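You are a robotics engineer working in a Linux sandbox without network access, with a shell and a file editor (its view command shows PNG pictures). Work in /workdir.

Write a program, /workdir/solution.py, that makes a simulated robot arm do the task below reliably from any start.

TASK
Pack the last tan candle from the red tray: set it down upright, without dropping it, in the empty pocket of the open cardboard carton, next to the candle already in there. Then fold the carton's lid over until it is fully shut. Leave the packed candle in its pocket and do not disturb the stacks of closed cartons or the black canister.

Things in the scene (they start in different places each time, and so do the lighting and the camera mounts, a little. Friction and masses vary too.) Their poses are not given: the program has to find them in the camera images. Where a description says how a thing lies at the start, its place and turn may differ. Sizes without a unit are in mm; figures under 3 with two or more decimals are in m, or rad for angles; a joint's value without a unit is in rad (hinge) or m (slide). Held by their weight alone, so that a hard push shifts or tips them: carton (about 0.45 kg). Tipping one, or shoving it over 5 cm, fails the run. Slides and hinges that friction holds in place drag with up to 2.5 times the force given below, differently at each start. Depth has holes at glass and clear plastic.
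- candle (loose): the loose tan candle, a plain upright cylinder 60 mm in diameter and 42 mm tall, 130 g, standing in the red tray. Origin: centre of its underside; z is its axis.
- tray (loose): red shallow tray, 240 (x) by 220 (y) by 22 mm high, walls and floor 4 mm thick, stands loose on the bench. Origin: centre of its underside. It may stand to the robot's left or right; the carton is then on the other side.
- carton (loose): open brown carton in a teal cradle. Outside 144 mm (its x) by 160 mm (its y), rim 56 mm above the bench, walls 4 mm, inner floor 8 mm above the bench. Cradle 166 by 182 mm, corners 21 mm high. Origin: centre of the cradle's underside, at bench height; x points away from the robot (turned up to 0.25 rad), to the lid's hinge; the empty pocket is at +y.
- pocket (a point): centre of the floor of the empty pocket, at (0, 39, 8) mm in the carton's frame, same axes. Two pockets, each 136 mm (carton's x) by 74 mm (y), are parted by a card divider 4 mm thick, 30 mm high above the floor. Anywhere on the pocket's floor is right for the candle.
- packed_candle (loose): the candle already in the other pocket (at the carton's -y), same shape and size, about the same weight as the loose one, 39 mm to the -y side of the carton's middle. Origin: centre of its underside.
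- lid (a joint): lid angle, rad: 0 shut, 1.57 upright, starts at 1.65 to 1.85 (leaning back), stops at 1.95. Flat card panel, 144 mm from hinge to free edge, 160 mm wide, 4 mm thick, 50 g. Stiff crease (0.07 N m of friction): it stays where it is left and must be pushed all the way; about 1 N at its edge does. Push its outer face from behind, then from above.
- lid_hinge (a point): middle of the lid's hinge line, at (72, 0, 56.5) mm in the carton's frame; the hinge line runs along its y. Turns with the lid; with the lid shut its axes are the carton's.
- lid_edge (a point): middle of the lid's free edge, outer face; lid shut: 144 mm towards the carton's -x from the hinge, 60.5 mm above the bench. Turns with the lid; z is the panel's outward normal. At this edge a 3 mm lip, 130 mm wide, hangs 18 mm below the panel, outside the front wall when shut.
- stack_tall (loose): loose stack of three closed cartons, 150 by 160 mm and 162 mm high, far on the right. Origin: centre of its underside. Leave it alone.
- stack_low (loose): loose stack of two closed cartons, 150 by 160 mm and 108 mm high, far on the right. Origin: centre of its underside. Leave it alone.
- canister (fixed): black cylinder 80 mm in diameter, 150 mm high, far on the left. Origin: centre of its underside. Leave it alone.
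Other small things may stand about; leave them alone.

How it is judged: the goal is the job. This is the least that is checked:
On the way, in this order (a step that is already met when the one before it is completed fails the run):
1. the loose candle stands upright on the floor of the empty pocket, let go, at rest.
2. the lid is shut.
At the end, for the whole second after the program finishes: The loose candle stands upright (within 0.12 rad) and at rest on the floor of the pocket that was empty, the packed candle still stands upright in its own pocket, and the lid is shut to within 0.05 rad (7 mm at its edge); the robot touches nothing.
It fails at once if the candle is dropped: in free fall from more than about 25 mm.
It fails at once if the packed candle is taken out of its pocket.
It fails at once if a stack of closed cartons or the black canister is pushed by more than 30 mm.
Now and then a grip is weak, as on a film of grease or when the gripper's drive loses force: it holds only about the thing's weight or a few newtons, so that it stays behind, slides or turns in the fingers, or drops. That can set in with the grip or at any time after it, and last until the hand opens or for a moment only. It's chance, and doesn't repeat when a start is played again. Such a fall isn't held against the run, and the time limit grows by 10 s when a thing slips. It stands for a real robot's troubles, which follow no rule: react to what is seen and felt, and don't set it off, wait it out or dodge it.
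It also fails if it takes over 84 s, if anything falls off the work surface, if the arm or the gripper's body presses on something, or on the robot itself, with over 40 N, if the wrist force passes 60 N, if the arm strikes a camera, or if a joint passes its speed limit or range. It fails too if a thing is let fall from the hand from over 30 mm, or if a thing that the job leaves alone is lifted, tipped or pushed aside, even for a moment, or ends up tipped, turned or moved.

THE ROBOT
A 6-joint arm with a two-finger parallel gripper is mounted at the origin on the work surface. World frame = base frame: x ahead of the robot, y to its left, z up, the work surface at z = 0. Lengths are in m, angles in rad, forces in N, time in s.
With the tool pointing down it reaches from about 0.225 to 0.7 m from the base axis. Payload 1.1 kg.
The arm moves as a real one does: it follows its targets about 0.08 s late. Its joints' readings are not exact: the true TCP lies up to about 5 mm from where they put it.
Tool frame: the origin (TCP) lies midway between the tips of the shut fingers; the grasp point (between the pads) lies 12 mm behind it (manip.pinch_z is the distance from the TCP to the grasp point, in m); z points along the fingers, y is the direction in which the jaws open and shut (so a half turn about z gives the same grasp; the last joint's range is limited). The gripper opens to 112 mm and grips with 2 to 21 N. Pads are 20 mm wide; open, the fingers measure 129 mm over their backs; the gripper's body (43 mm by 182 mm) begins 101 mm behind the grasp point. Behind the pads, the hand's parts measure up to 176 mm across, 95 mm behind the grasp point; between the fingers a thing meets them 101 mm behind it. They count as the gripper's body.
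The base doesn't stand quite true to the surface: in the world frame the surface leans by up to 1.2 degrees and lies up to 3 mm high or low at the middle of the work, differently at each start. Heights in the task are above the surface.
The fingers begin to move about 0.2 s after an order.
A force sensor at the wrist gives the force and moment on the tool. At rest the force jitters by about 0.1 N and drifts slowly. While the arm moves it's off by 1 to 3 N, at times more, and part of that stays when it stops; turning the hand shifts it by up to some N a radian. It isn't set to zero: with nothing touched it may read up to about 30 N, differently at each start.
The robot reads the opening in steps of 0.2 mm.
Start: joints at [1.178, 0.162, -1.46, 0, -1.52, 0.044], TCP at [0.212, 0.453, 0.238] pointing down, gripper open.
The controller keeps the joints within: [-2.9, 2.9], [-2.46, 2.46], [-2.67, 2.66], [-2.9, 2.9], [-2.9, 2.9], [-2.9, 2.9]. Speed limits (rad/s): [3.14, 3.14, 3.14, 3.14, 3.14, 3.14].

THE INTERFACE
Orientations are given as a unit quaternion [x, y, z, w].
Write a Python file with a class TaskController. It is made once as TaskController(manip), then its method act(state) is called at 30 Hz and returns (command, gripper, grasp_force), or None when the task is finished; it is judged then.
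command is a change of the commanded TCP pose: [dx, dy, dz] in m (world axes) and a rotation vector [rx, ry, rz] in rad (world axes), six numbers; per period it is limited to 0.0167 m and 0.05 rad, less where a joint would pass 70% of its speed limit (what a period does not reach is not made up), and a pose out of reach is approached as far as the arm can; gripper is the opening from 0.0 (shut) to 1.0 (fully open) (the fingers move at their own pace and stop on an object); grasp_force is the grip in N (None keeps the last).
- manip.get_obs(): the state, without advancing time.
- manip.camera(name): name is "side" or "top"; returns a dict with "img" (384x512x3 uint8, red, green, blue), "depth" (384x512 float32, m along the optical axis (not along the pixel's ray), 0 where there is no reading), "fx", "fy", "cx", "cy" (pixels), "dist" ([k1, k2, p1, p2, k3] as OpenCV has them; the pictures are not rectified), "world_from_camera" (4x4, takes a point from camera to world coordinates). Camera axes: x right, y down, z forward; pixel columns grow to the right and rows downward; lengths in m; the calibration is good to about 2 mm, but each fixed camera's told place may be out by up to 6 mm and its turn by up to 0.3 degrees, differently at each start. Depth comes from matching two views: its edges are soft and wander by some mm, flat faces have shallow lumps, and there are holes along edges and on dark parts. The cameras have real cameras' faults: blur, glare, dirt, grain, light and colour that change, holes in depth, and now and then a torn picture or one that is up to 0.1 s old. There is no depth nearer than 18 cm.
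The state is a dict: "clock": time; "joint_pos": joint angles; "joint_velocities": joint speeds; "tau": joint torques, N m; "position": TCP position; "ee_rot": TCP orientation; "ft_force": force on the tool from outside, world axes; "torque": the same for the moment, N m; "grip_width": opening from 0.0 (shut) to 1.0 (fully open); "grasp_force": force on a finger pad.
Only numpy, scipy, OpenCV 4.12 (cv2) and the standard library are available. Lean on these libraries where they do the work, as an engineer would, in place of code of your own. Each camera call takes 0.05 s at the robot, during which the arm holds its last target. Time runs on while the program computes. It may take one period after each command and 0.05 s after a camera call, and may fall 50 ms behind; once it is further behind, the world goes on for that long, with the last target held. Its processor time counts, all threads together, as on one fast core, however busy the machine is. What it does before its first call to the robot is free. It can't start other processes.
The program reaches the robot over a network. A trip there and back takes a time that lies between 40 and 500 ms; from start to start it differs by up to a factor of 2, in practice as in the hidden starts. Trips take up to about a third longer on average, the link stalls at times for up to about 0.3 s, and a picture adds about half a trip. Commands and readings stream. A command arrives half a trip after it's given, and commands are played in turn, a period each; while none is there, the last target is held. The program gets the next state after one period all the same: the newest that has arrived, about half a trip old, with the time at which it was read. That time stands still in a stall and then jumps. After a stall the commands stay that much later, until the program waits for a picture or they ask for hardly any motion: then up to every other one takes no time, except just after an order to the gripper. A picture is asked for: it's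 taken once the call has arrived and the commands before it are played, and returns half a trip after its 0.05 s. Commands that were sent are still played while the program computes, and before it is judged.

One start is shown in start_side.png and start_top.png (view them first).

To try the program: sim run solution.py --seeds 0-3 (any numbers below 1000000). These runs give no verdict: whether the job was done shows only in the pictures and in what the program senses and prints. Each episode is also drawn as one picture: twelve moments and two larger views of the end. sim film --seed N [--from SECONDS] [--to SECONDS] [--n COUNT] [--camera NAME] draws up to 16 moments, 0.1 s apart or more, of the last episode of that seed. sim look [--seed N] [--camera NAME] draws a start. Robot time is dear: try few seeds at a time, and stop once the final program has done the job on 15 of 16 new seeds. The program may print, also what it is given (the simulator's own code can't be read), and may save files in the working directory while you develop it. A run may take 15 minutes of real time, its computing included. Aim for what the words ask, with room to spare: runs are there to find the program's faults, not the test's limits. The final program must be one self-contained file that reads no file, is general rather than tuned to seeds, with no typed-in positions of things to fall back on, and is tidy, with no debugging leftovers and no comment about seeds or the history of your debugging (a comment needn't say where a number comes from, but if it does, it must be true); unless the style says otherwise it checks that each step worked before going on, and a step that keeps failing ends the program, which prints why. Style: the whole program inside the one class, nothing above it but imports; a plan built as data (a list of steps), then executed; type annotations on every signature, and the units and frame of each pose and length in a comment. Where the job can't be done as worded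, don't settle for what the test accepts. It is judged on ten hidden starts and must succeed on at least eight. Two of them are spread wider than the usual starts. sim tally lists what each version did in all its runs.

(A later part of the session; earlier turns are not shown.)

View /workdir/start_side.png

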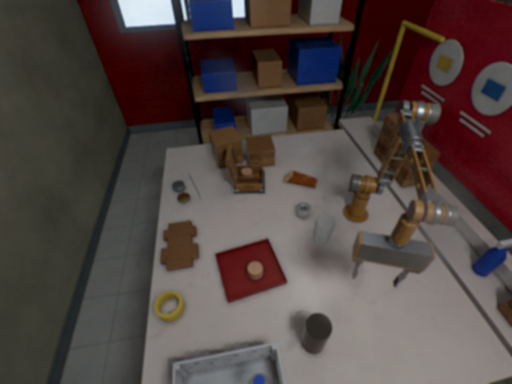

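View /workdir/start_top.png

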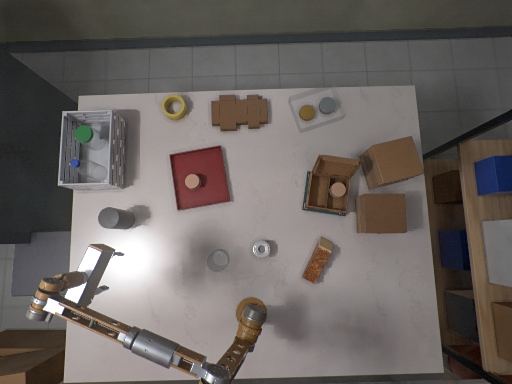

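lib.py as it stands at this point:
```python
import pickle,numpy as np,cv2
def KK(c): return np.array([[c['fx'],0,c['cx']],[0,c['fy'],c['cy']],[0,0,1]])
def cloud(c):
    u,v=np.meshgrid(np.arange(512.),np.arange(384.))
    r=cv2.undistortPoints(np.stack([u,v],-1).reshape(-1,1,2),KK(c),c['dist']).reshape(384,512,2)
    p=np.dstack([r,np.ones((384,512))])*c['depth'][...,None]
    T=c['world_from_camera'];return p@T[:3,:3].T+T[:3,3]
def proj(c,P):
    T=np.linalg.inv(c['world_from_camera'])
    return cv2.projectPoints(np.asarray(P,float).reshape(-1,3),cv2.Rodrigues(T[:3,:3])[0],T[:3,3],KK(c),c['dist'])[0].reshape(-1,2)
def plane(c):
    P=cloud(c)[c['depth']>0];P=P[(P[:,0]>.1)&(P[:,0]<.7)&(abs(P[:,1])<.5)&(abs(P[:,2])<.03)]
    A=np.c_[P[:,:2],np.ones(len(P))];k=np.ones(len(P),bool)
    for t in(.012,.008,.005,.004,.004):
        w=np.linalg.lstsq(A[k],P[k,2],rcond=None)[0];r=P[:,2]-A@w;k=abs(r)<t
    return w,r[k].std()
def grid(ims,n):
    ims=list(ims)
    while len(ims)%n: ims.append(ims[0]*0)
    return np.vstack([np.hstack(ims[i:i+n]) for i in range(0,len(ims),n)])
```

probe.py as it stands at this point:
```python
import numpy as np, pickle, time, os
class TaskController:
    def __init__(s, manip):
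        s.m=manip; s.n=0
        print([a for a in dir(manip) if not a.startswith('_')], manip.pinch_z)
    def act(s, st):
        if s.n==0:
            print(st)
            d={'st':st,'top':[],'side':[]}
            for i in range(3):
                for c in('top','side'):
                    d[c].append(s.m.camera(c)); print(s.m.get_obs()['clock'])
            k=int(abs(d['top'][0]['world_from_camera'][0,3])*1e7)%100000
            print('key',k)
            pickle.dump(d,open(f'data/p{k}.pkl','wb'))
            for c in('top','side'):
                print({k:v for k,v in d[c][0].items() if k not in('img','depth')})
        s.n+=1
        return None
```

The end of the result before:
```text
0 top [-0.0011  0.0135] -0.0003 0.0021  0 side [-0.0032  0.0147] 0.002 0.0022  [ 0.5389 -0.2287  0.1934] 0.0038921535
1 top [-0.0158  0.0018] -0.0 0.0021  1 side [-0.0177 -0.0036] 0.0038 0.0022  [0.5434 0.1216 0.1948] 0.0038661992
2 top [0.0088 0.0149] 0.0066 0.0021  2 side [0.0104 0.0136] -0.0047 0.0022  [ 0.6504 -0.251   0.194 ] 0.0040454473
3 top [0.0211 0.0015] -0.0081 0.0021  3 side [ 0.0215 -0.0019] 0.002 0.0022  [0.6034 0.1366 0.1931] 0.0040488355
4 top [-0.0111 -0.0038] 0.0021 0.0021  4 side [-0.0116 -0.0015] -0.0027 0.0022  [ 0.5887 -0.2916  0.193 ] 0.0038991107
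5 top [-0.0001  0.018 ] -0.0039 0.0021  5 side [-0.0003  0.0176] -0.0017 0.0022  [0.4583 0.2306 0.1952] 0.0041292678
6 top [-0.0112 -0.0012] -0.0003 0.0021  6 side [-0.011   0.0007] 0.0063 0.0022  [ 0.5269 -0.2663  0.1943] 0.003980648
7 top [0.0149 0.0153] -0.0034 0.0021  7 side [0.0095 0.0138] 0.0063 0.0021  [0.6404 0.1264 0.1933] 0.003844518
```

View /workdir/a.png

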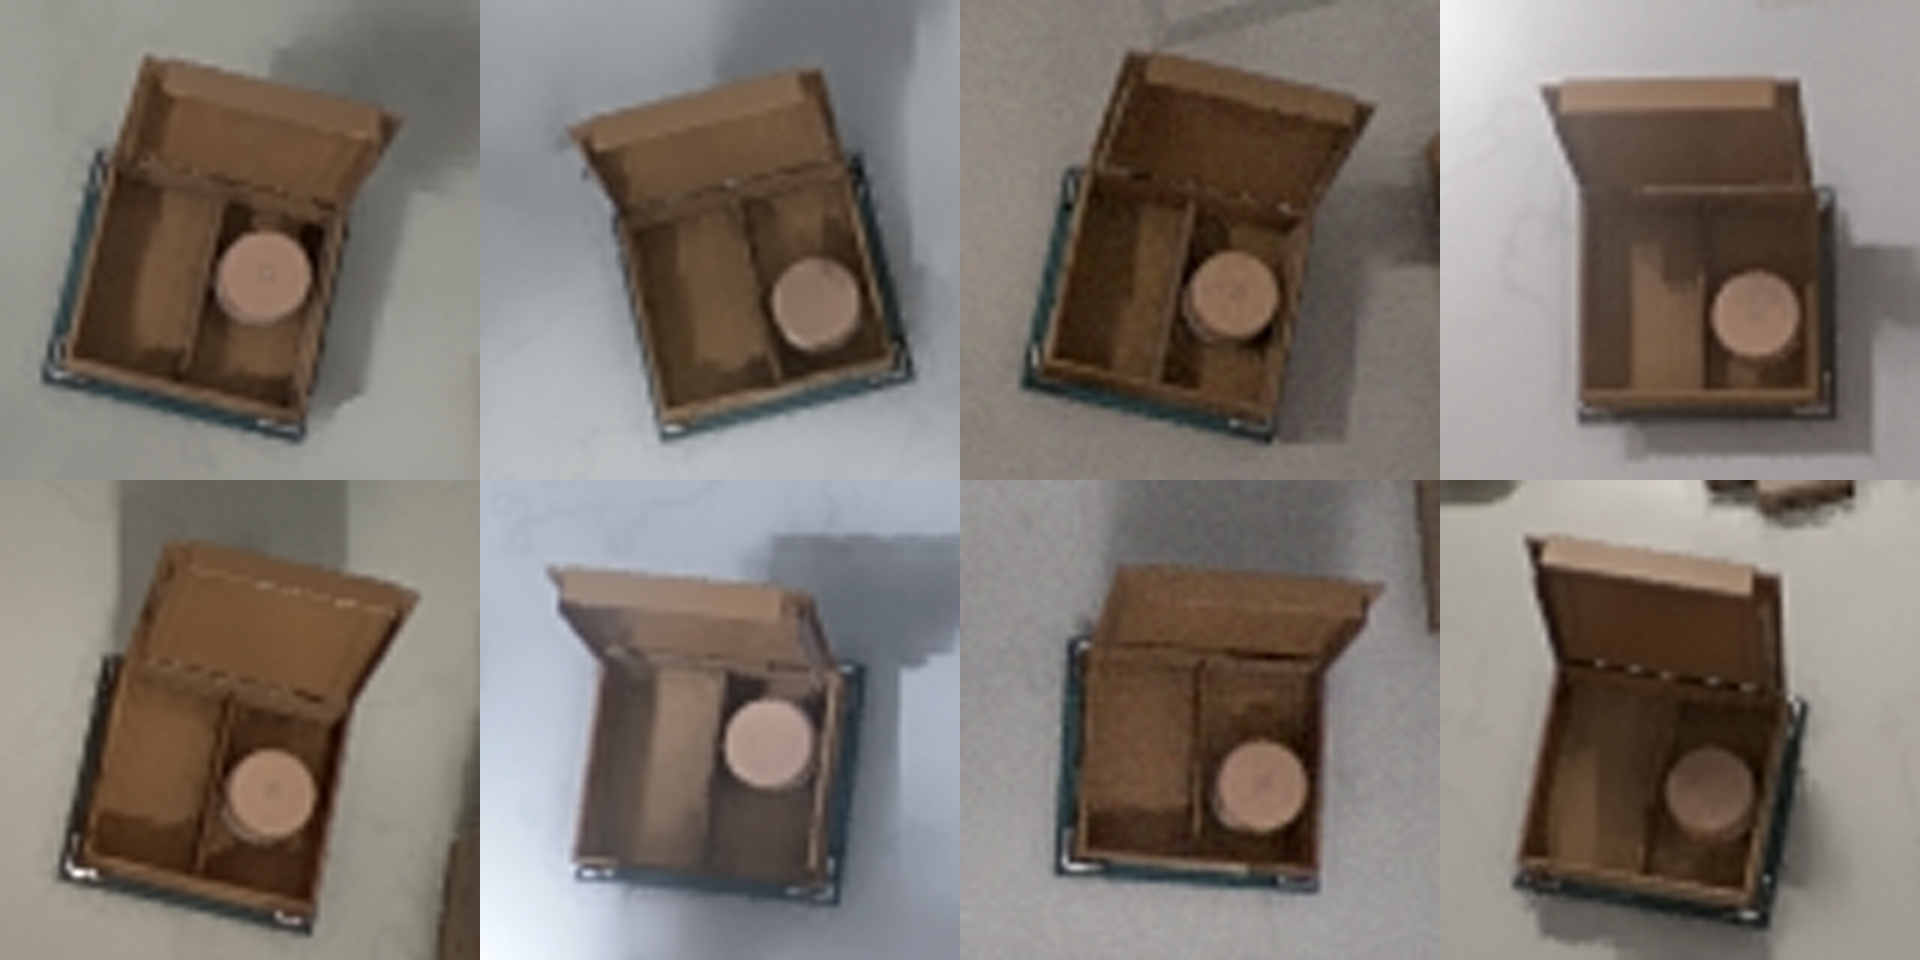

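```bash
cd /workdir; cat > probe2.py <<'E'
import numpy as np, pickle
from scipy.spatial.transform import Rotation as R
class TaskController:
    def __init__(s, manip):
        s.m=manip; s.g=s.run(); s.log=[]; s.pics=[]; s.gr=1.
    def act(s, st):
        s.st=st; 
        c=next(s.g,None)
        s.log.append((st,s.p.copy(),s.r.as_quat(),s.gr))
        if c is None:
            pickle.dump((s.log,s.pics),open('data/kin.pkl','wb')); return None
        return c,s.gr,15.
    def go(s,p,r):
        dp=np.array(p)-s.p; dr=(r*s.r.inv()).as_rotvec()
        n=int(30*max(np.linalg.norm(dp)/.2,np.linalg.norm(dr)/.7,.5))
        f=np.diff((1-np.cos(np.linspace(0,np.pi,n+1)))/2)
        for k in f:
            s.p=s.p+dp*k; s.r=R.from_rotvec(dr*k)*s.r
            yield np.r_[dp*k,dr*k]
        for i in range(25): yield np.zeros(6)
        s.pics.append((s.st,[s.m.camera('top') for i in range(2)],s.m.camera('side')))
        print(np.round(s.p,3),np.round((s.st['position']-s.p)*1e3,1),np.round((R.from_quat(s.st['ee_rot'])*s.r.inv()).as_rotvec(),3),np.round(s.st['joint_pos'],2),np.round(s.st['ft_force'],1))
    def run(s):
        s.p=s.st['position'].copy(); s.r=R.from_quat(s.st['ee_rot'])
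        def o(yaw,pitch=0,roll=0): return R.from_euler('xy',[roll,-pitch])*R.from_euler('z',yaw)*R.from_euler('x',np.pi)
        yield from s.go([.212,.453,.29],s.r)
        yield from s.go([.42,.2,.27],o(1.57))
        s.gr=0.6
        yield from s.go([.42,.0,.27],o(1.57))
        s.gr=0.
        yield from s.go([.42,-.2,.27],o(1.2))
        yield from s.go([.42,0.05,.15],o(1.0,0,.4))
        s.gr=1.
        yield from s.go([.42,0.1,.12],o(1.57,0,-.6))
        yield from s.go([.42,0.1,.12],o(1.57,0,.6))
        yield from s.go([.45,0.1,.12],o(0))
        yield from s.go([.5,0.1,.3],o(0,.9))
        s.gr=0.
        yield from s.go([.5,0.0,.6],o(0,1.3))
        s.gr=0.55
        yield from s.go([.5,0.0,.6],o(0,1.3))
        yield from s.go([.5,0.0,.6],o(1.57,1.3))
E
sim run probe2.py --seeds 0; ls pics
```

```text
seed 0: ran (32.86 s, 0.06 s of it while the program computed)
  peaks (forces smoothed over 0.04 s; joint_speed as a share of its limit): {'wrist_N': 1.24, 'joint_speed': 0.52}
  printed:
    [0.212 0.453 0.29 ] [ 1.6 -1.7  0.7] [-0.003 -0.002 -0.002] [ 1.17  0.16 -1.34  0.   -1.64  0.04] [  5.3  10.8 -17.8]
    [0.42 0.2  0.27] [ 1.1 -0.7  0.1] [-0.003 -0.003  0.001] [ 0.49  0.07 -1.49 -0.   -1.58 -1.08] [  4.4  10.7 -17.8]
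    [ 0.42 -0.    0.27] [ 2.  -0.3  0.1] [-0.003 -0.004  0.001] [ 0.05 -0.05 -1.61 -0.   -1.58 -1.52] [  4.8  10.7 -18.1]
    [ 0.42 -0.2   0.27] [ 2.3 -0.2  0.1] [-0.004 -0.002  0.001] [-0.39  0.07 -1.49 -0.   -1.58 -1.6 ] [  5.3  10.7 -17.8]
    [0.42 0.05 0.15] [ 1.6 -1.8  0.1] [-0.004 -0.    -0.002] [-0.13  0.03 -1.83  0.4  -1.35 -1.23] [  5.6  10.5 -17.1]
    [0.42 0.1  0.12] [ 1.5 -1.7  0.1] [-0.003 -0.004  0.   ] [ 0.62  0.28 -1.77 -0.48 -1.48 -0.81] [  4.2  10.2 -18.9]
    [0.42 0.1  0.12] [ 1.4 -1.1  0.1] [-0.003 -0.001 -0.001] [-0.15  0.09 -1.9   0.61 -1.3  -1.93] [  4.5  10.2 -16.7]
    [0.45 0.1  0.12] [ 1.5 -1.7  0.1] [-0.003  0.003 -0.002] [ 0.26  0.13 -1.78 -0.   -1.24  0.27] [  7.3   9.1 -17.8]
    [0.5 0.1 0.3] [ 1.5 -1.7  0.1] [-0.     0.003 -0.004] [ 0.43 -0.44 -2.16 -0.57 -0.65  0.76] [  6.5   9.1 -16. ]
    [0.5 0.  0.6] [ 1.6 -1.8  0.1] [ 0.001  0.003 -0.003] [ 0.1  -0.58 -1.77 -0.17 -0.66  0.16] [  5.8   9.2 -15.4]
    [ 0.5 -0.   0.6] [ 1.6 -1.7  0.1] [ 0.001  0.003 -0.003] [ 0.1  -0.58 -1.77 -0.17 -0.66  0.17] [  5.9   9.1 -15.4]
    [ 0.5 -0.   0.6] [ 1.6 -1.8  0.2] [ 0.001 -0.003 -0.004] [ 0.1  -0.58 -1.78 -0.17 -0.65 -1.4 ] [  5.2  10.7 -17.8]
seed 0 drawn, picture: /workdir/pics/film_9_0.png
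1 run
film_9_0.png
```

```bash
cd /workdir; cat > v3.py <<'E'
from lib import *
from scipy.spatial.transform import Rotation as R
from scipy.optimize import least_squares
np.set_printoptions(precision=4,suppress=True,linewidth=150)
log,pics=pickle.load(open('data/kin.pkl','rb'))
ims=[];im2=[]
for st,t,s in pics:
    p=st['position']+R.from_quat(st['ee_rot']).apply([0,0,-.07])
    for c,L in((t[0],ims),(s,im2)):
        u,v=proj(c,p)[0]
        L.append(cv2.resize(cv2.getRectSubPix(c['img'][...,::-1].copy(),(100,100),(round(u)+.5,round(v)+.5)),(480,480),interpolation=cv2.INTER_CUBIC))
cv2.imwrite('a.png',grid(ims,4));cv2.imwrite('b.png',grid(im2,4))
L=[l[0] for l in log[::5]]
Q=np.array([s['joint_pos'] for s in L]);P=np.array([s['position'] for s in L]);Rm=R.from_quat([s['ee_rot'] for s in L])
def fk(x,Q):
    r=R.identity(len(Q));p=np.zeros((len(Q),3))
    for i in range(6):
        p=p+r.apply(x[3*i:3*i+3]); r=r*R.from_rotvec(np.outer(Q[:,i],ax[i]))
    return p+r.apply(x[18:21]),r*R.from_rotvec(x[21:24])
import itertools
best=[]
for sg in itertools.product([1,-1],repeat=5):
  for a in([1,0,0],[0,0,1]):
    ax=np.array([[0,0,1],[0,1,0],[0,1,0],a,[0,1,0],a])*np.r_[1,sg][:,None]
    r=fk(np.zeros(24),Q)[1].inv()*Rm; best.append(((r*r.mean().inv()).magnitude().max(),ax,r.mean().as_rotvec()))
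e,ax,rv=min(best,key=lambda t:t[0]);print(e,ax,rv)
def f(x): return np.r_[(fk(np.r_[x,rv],Q)[0]-P).ravel(),1e-4*x]
o=least_squares(f,np.zeros(21));print(o.x.reshape(-1,3),abs(o.fun).max())
E
python3 v3.py
```

View /workdir/a.png

View /workdir/b.png

```text
5.513021817975106e-16 [[ 0  0  1]
 [ 0  1  0]
 [ 0 -1  0]
 [ 0  0  1]
 [ 0 -1  0]
 [ 0  0  1]] [-0.      0.      3.1416]
[[-0.      0.      0.0987]
 [-0.      0.0048  0.0987]
 [-0.      0.0048  0.3835]
 [-0.      0.0048  0.2192]
 [ 0.     -0.0182  0.2192]
 [-0.     -0.0182  0.1576]
 [ 0.     -0.      0.1576]] 3.834999919379336e-05
```

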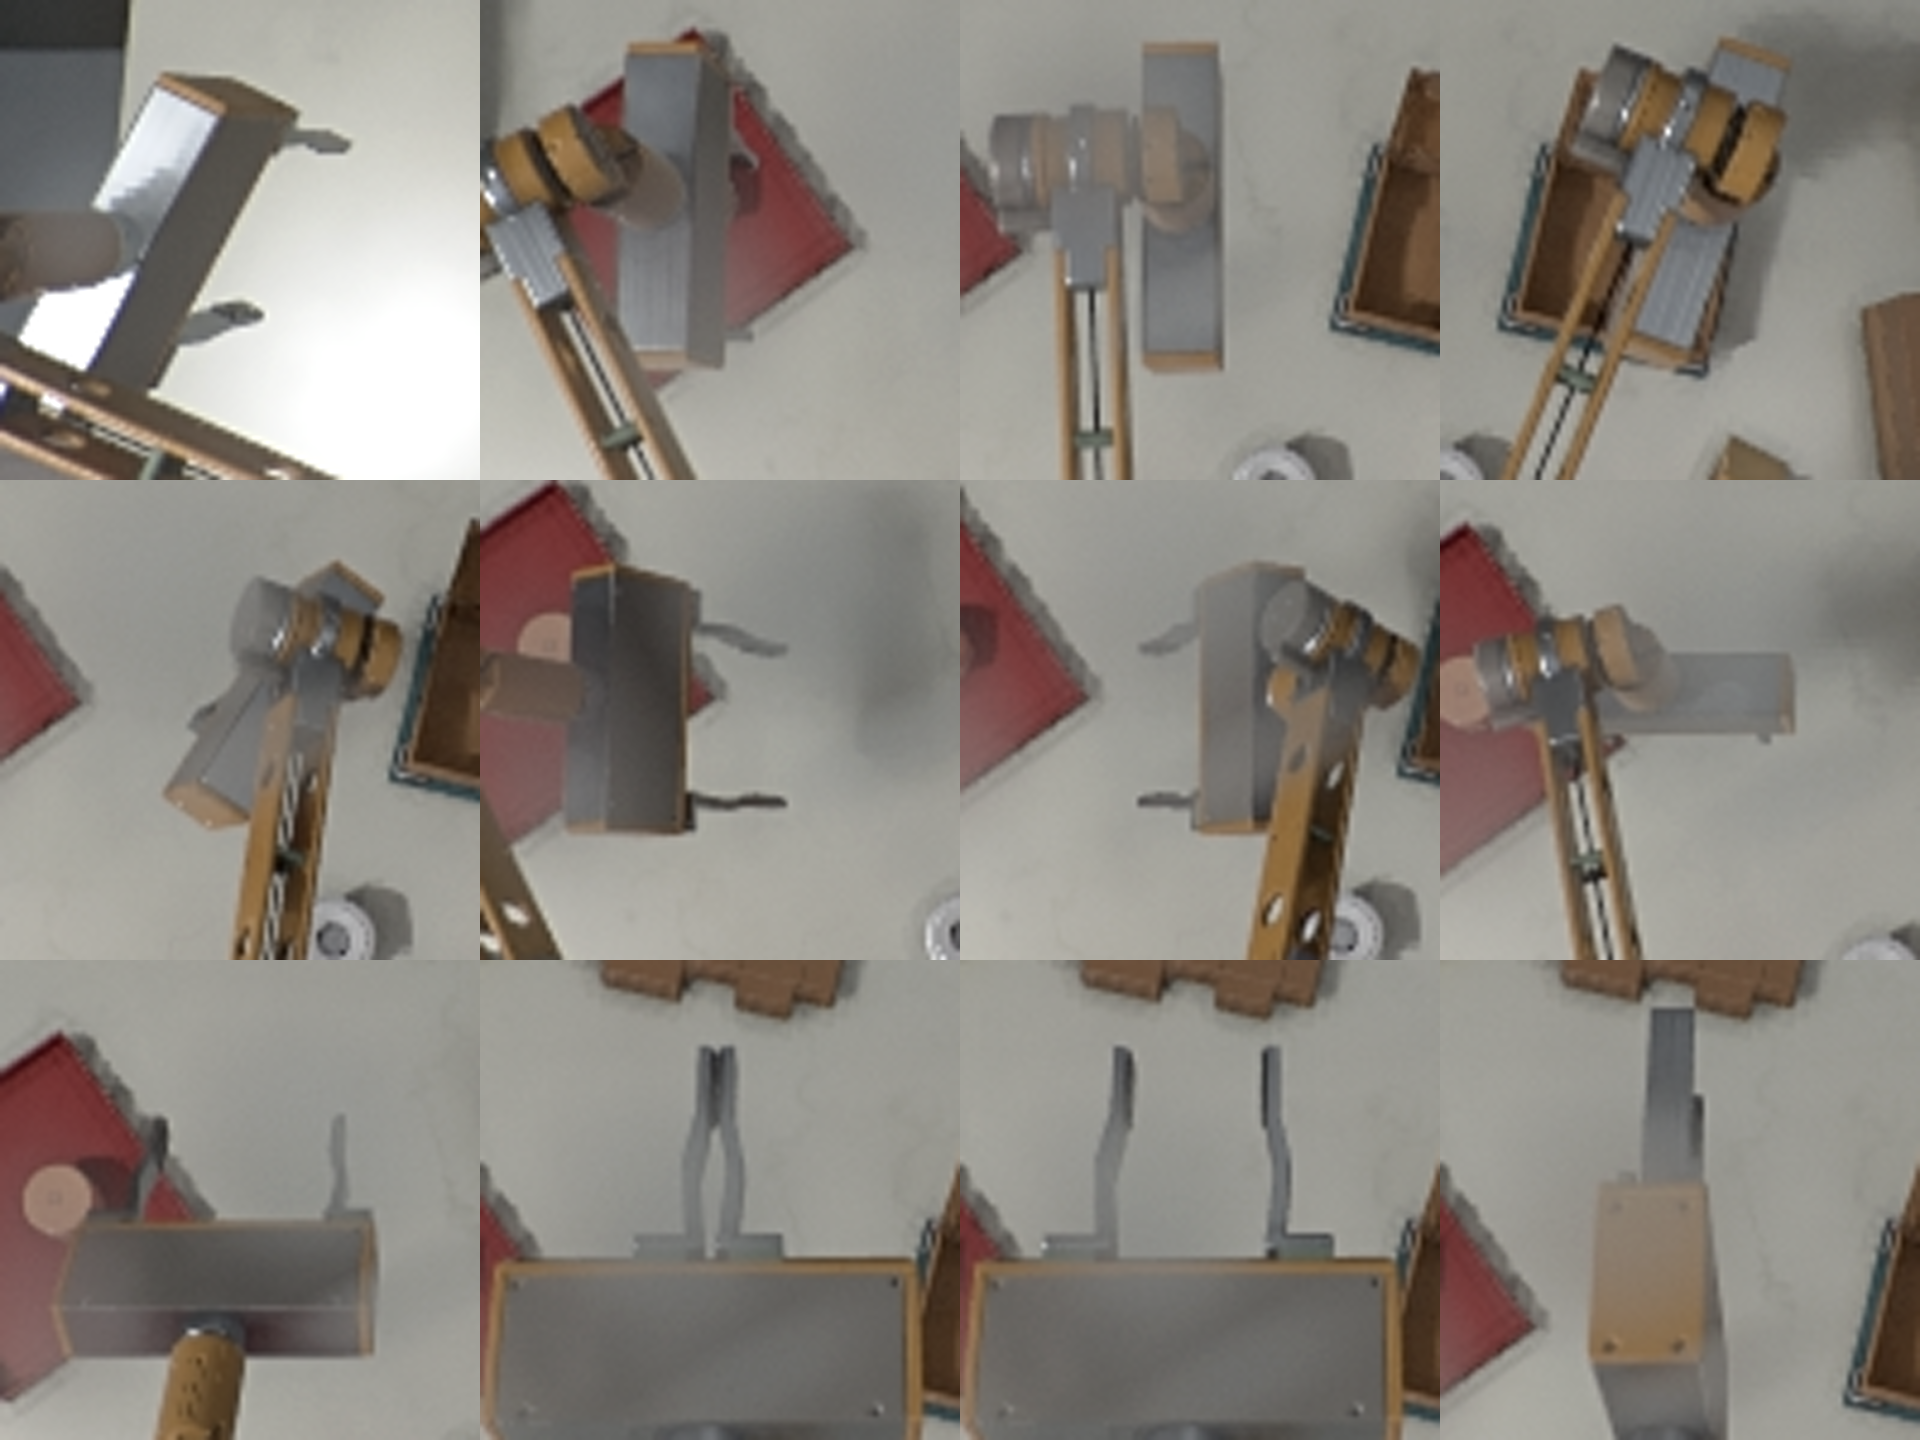

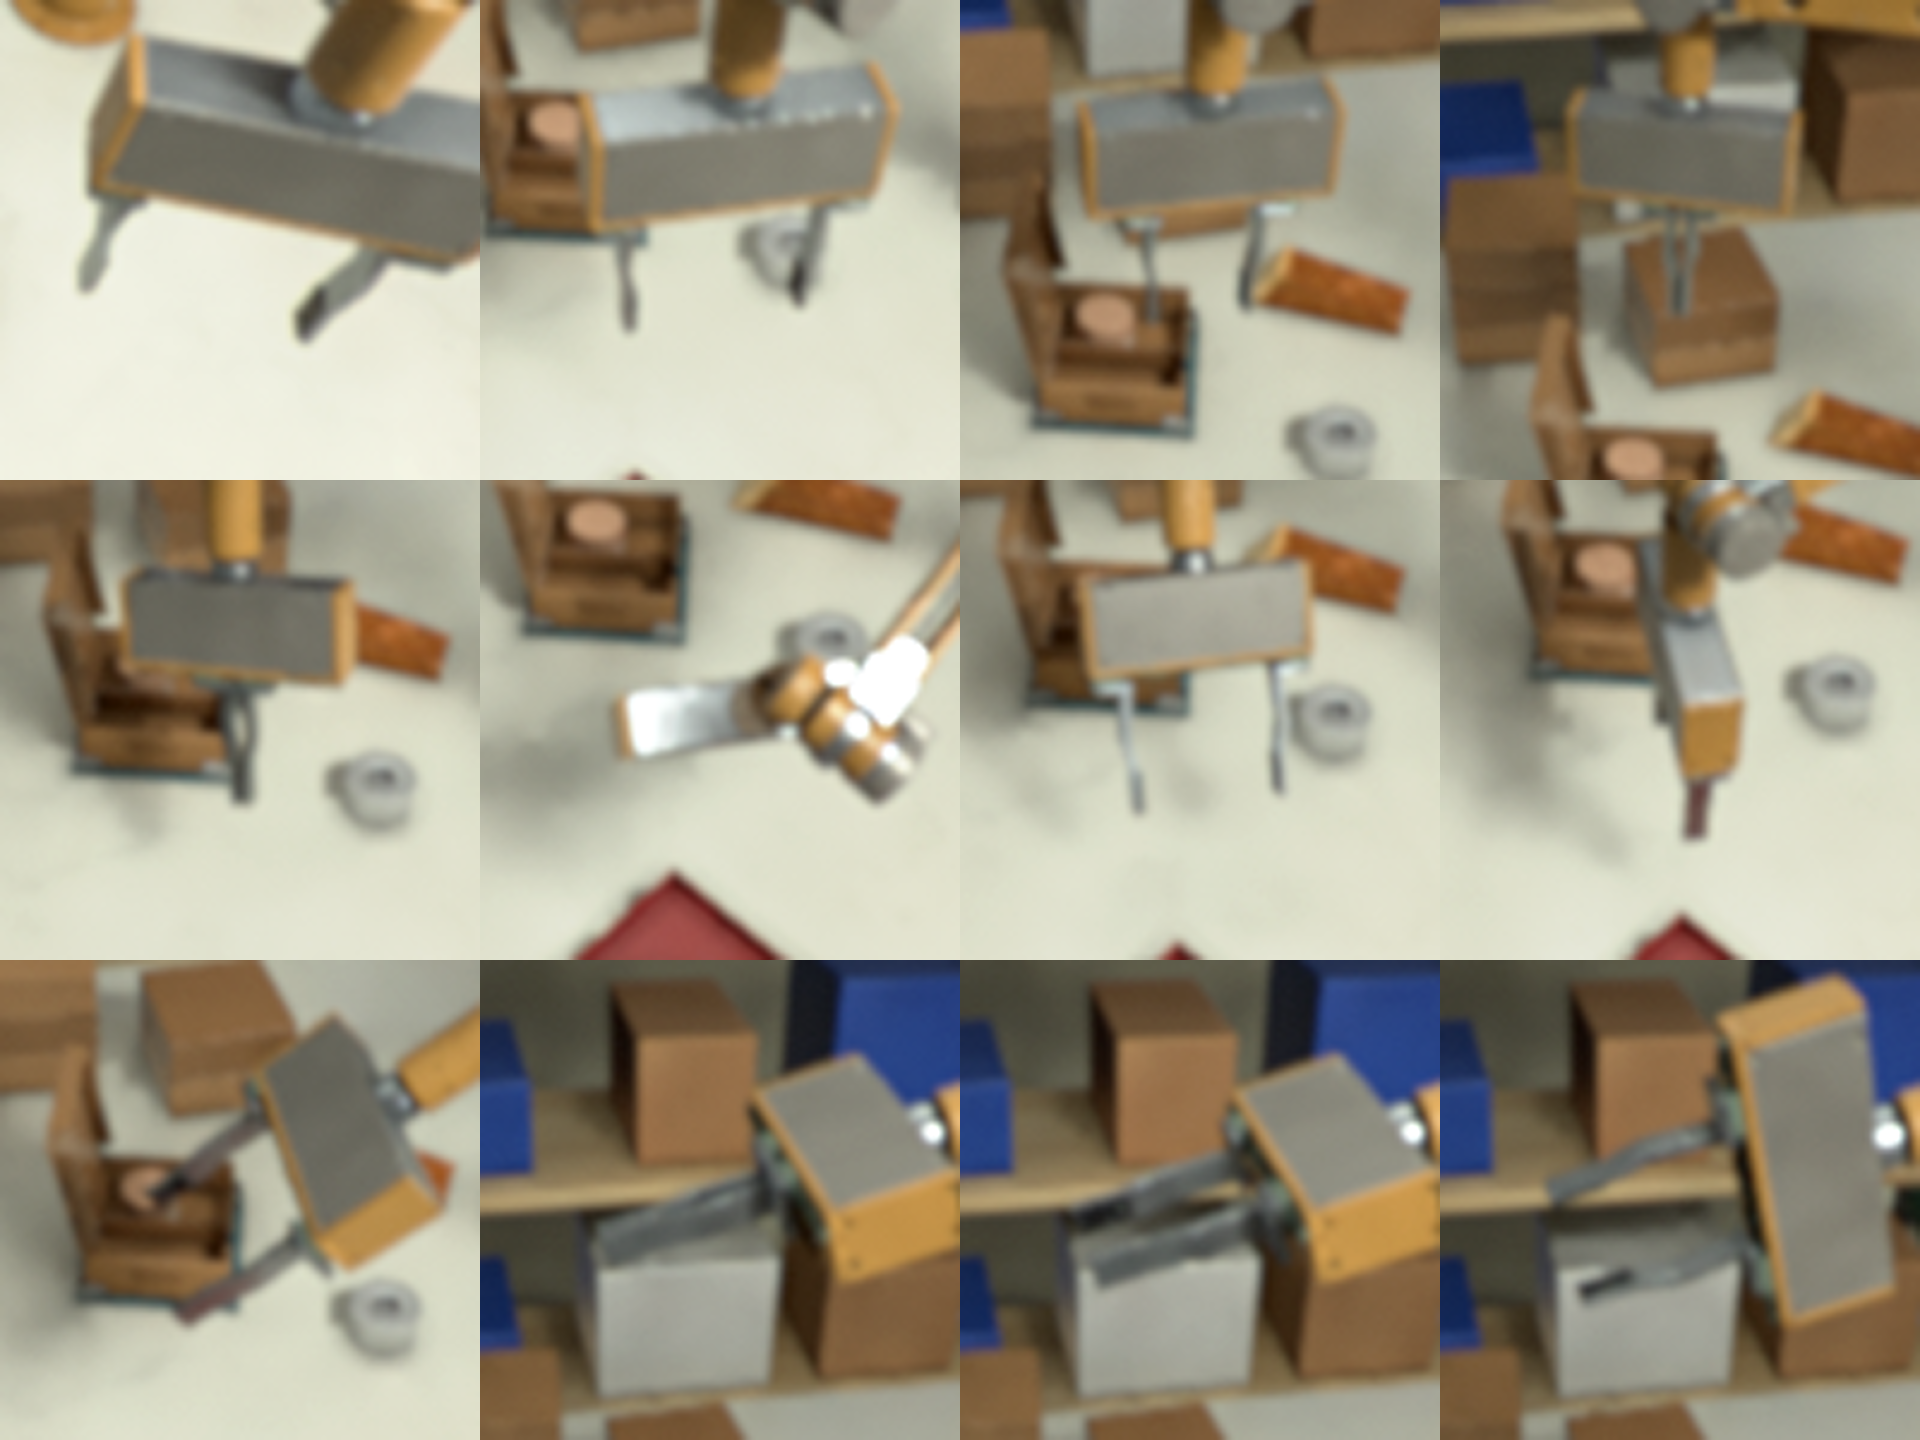

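```bash
cd /workdir; cat > v4.py <<'E'
from lib import *
from scipy.spatial.transform import Rotation as R
np.set_printoptions(precision=1,suppress=True,linewidth=150)
log,pics=pickle.load(open('data/kin.pkl','rb'))
ims=[]
for i in (1,2,5,6,8,9):
    st,t,s=pics[i]
    P=np.vstack([cloud(c)[c['depth']>0] for c in t]);L=R.from_quat(st['ee_rot']).inv().apply(P-st['position'])*1e3
    L=L[(abs(L[:,0])<60)&(abs(L[:,1])<115)&(L[:,2]>-220)&(L[:,2]<10)]
    im=np.zeros((480,640,3),'u1')
    cv2.rectangle(im,(100-43,440-225),(100+43,440-365),(0,0,255));cv2.rectangle(im,(420-182,440-225),(420+182,440-365),(0,0,255))
    for p in L:
        if 35<abs(p[1])<80: im[int(440+2*p[2]),int(100+2*p[0])]=255
        if abs(p[0])<32: im[int(440+2*p[2]),min(639,int(420+2*p[1]))]=255
    ims.append(im)
cv2.imwrite('a.png',grid(ims,3))
np.set_printoptions(precision=3)
for l in log[118:190:2]: print(round(l[0]['clock'],3),(l[0]['position']-l[1])*1e3,l[0]['ft_force'],round(l[0]['grip_width'],3),l[3],abs(l[0]['joint_velocities']).max().round(3))
E
python3 v4.py
cat > probe.py <<'E'
import numpy as np, pickle
class TaskController:
    def __init__(s, manip): s.m=manip
    def act(s, st):
        d={'st':st,'top':[s.m.camera('top') for i in range(3)]}
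        k=int(abs(d['top'][0]['world_from_camera'][0,3])*1e7)%100000
        print('key',k); pickle.dump(d,open(f'data/p{k}.pkl','wb'))
E
i=8; for k in $(sim run probe.py --seeds 8-23 | grep key | awk '{print $2}'); do mv data/p$k.pkl data/s$i.pkl; i=$((i+1)); done; ls data
```

View /workdir/a.png

```text
4.708 [ 1.067 13.672  0.12 ] [  4.155  10.853 -17.792] 1.001 0.6 0.023
4.775 [ 1.93  24.564  0.246] [  4.229  10.831 -17.716] 1.001 0.6 0.162
4.842 [ 2.253 33.796  0.459] [  4.443  10.991 -17.877] 0.995 0.6 0.28
4.908 [ 2.323 41.117  0.426] [  5.797  10.781 -17.375] 0.944 0.6 0.403
4.975 [ 2.486 46.67   0.508] [  4.913  10.088 -17.673] 0.869 0.6 0.513
5.042 [ 2.653 50.07   0.626] [  4.183  10.148 -18.981] 0.791 0.6 0.607
5.108 [ 2.81  51.129  0.747] [  2.627  10.616 -19.683] 0.712 0.6 0.677
5.175 [ 2.936 49.796  0.85 ] [  4.013   7.25  -19.563] 0.636 0.6 0.716
5.242 [ 3.043 46.116  0.927] [  5.353   8.185 -16.927] 0.608 0.6 0.722
5.308 [ 3.15  40.031  0.975] [  5.259   8.629 -19.397] 0.602 0.6 0.71
5.375 [ 3.29  31.028  1.   ] [  4.223  10.984 -17.767] 0.6 0.6 0.69
5.442 [ 3.083 21.2    0.976] [  3.963  11.721 -17.407] 0.6 0.6 0.469
5.508 [ 2.727 10.581  0.951] [  3.906   7.956 -16.888] 0.6 0.6 0.39
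5.575 [2.451 1.974 0.903] [  3.921   9.839 -16.886] 0.6 0.6 0.242
5.642 [ 2.324 -2.11   0.733] [  3.938  10.092 -17.837] 0.6 0.6 0.097
5.708 [ 2.156 -2.838  0.553] [  4.745  10.083 -17.615] 0.6 0.6 0.032
5.775 [ 2.023 -2.554  0.423] [  4.655  10.299 -17.599] 0.6 0.6 0.015
5.842 [ 1.937 -1.937  0.337] [  4.869  10.322 -18.057] 0.6 0.6 0.029
5.908 [ 1.88  -0.958  0.279] [  4.824  10.282 -17.651] 0.6 0.6 0.041
5.975 [ 1.922 -0.421  0.242] [  4.739  10.2   -17.575] 0.6 0.6 0.013
6.042 [ 2.022 -0.502  0.208] [  4.764  10.554 -17.743] 0.6 0.6 0.007
6.108 [ 2.054 -0.302  0.188] [  4.611  10.798 -17.787] 0.6 0.6 0.004
6.175 [ 2.024 -0.301  0.173] [  4.45   10.771 -17.693] 0.6 0.6 0.002
6.242 [ 2.004 -0.33   0.16 ] [  4.435  10.75  -17.939] 0.6 0.6 0.003
6.308 [ 1.989 -0.343  0.148] [  4.455  10.529 -18.022] 0.6 0.6 0.002
6.375 [1.985 0.237 0.143] [  4.762  10.677 -18.065] 0.6 0.0 0.001
6.842 [1.976 4.904 0.13 ] [  4.599  10.776 -17.87 ] 0.6 0.0 0.001
6.908 [ 1.975 13.766  0.129] [  4.183  11.697 -17.515] 0.6 0.0 0.048
6.975 [ 1.961 23.622  0.128] [  4.654  11.164 -17.281] 0.6 0.0 0.167
7.042 [ 1.847 32.993  0.137] [  4.62   10.609 -17.081] 0.595 0.0 0.338
7.108 [ 1.397 40.611  0.132] [  4.337  12.334 -16.75 ] 0.544 0.0 0.477
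7.175 [ 0.526 46.388 -0.284] [  3.635  12.153 -16.668] 0.469 0.0 0.591
7.242 [-0.228 50.051 -0.638] [  4.824  12.125 -19.255] 0.392 0.0 0.677
7.308 [-0.595 51.402 -0.646] [  5.155  11.755 -17.32 ] 0.312 0.0 0.724
7.375 [-0.601 50.323 -0.623] [  5.751  11.152 -17.908] 0.232 0.0 0.736
7.442 [-0.396 46.825 -0.611] [  3.574  13.369 -18.461] 0.151 0.0 0.71
kin.pkl
s0.pkl
s1.pkl
s10.pkl
s11.pkl
s12.pkl
s13.pkl
s14.pkl
s15.pkl
s16.pkl
s17.pkl
s18.pkl
s19.pkl
s2.pkl
s20.pkl
s21.pkl
s22.pkl
s23.pkl
s3.pkl
s4.pkl
s5.pkl
s6.pkl
s7.pkl
s8.pkl
s9.pkl
```

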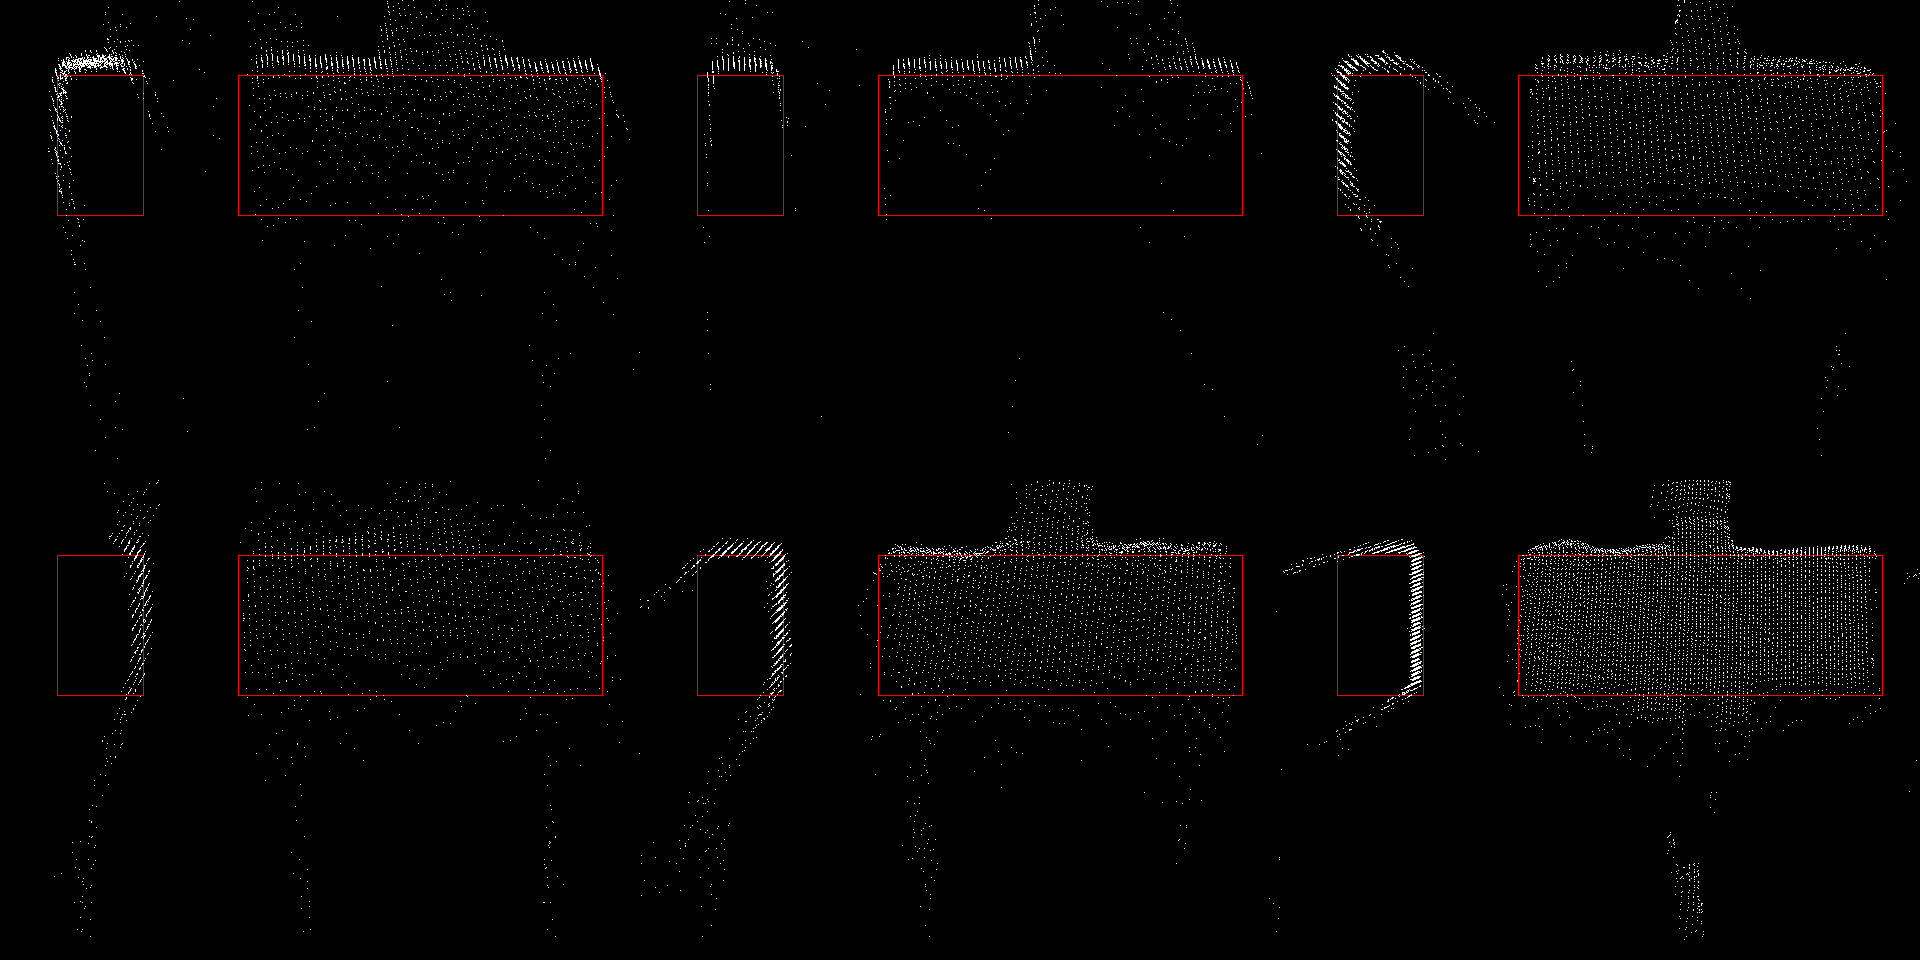

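```bash
cd /workdir; cat > v5.py <<'E'
from lib import *
ims=[]
for i in range(8,24):
    c=pickle.load(open(f'data/s{i}.pkl','rb'))['top'][0]
    im=c['img'][...,::-1].copy();im[c['depth']==0]=(255,0,255)
    ims.append(cv2.resize(im[70:320,60:460],None,fx=1.2,fy=1.2))
cv2.imwrite('a.png',grid(ims,4))
E
python3 v5.py
```

View /workdir/a.png

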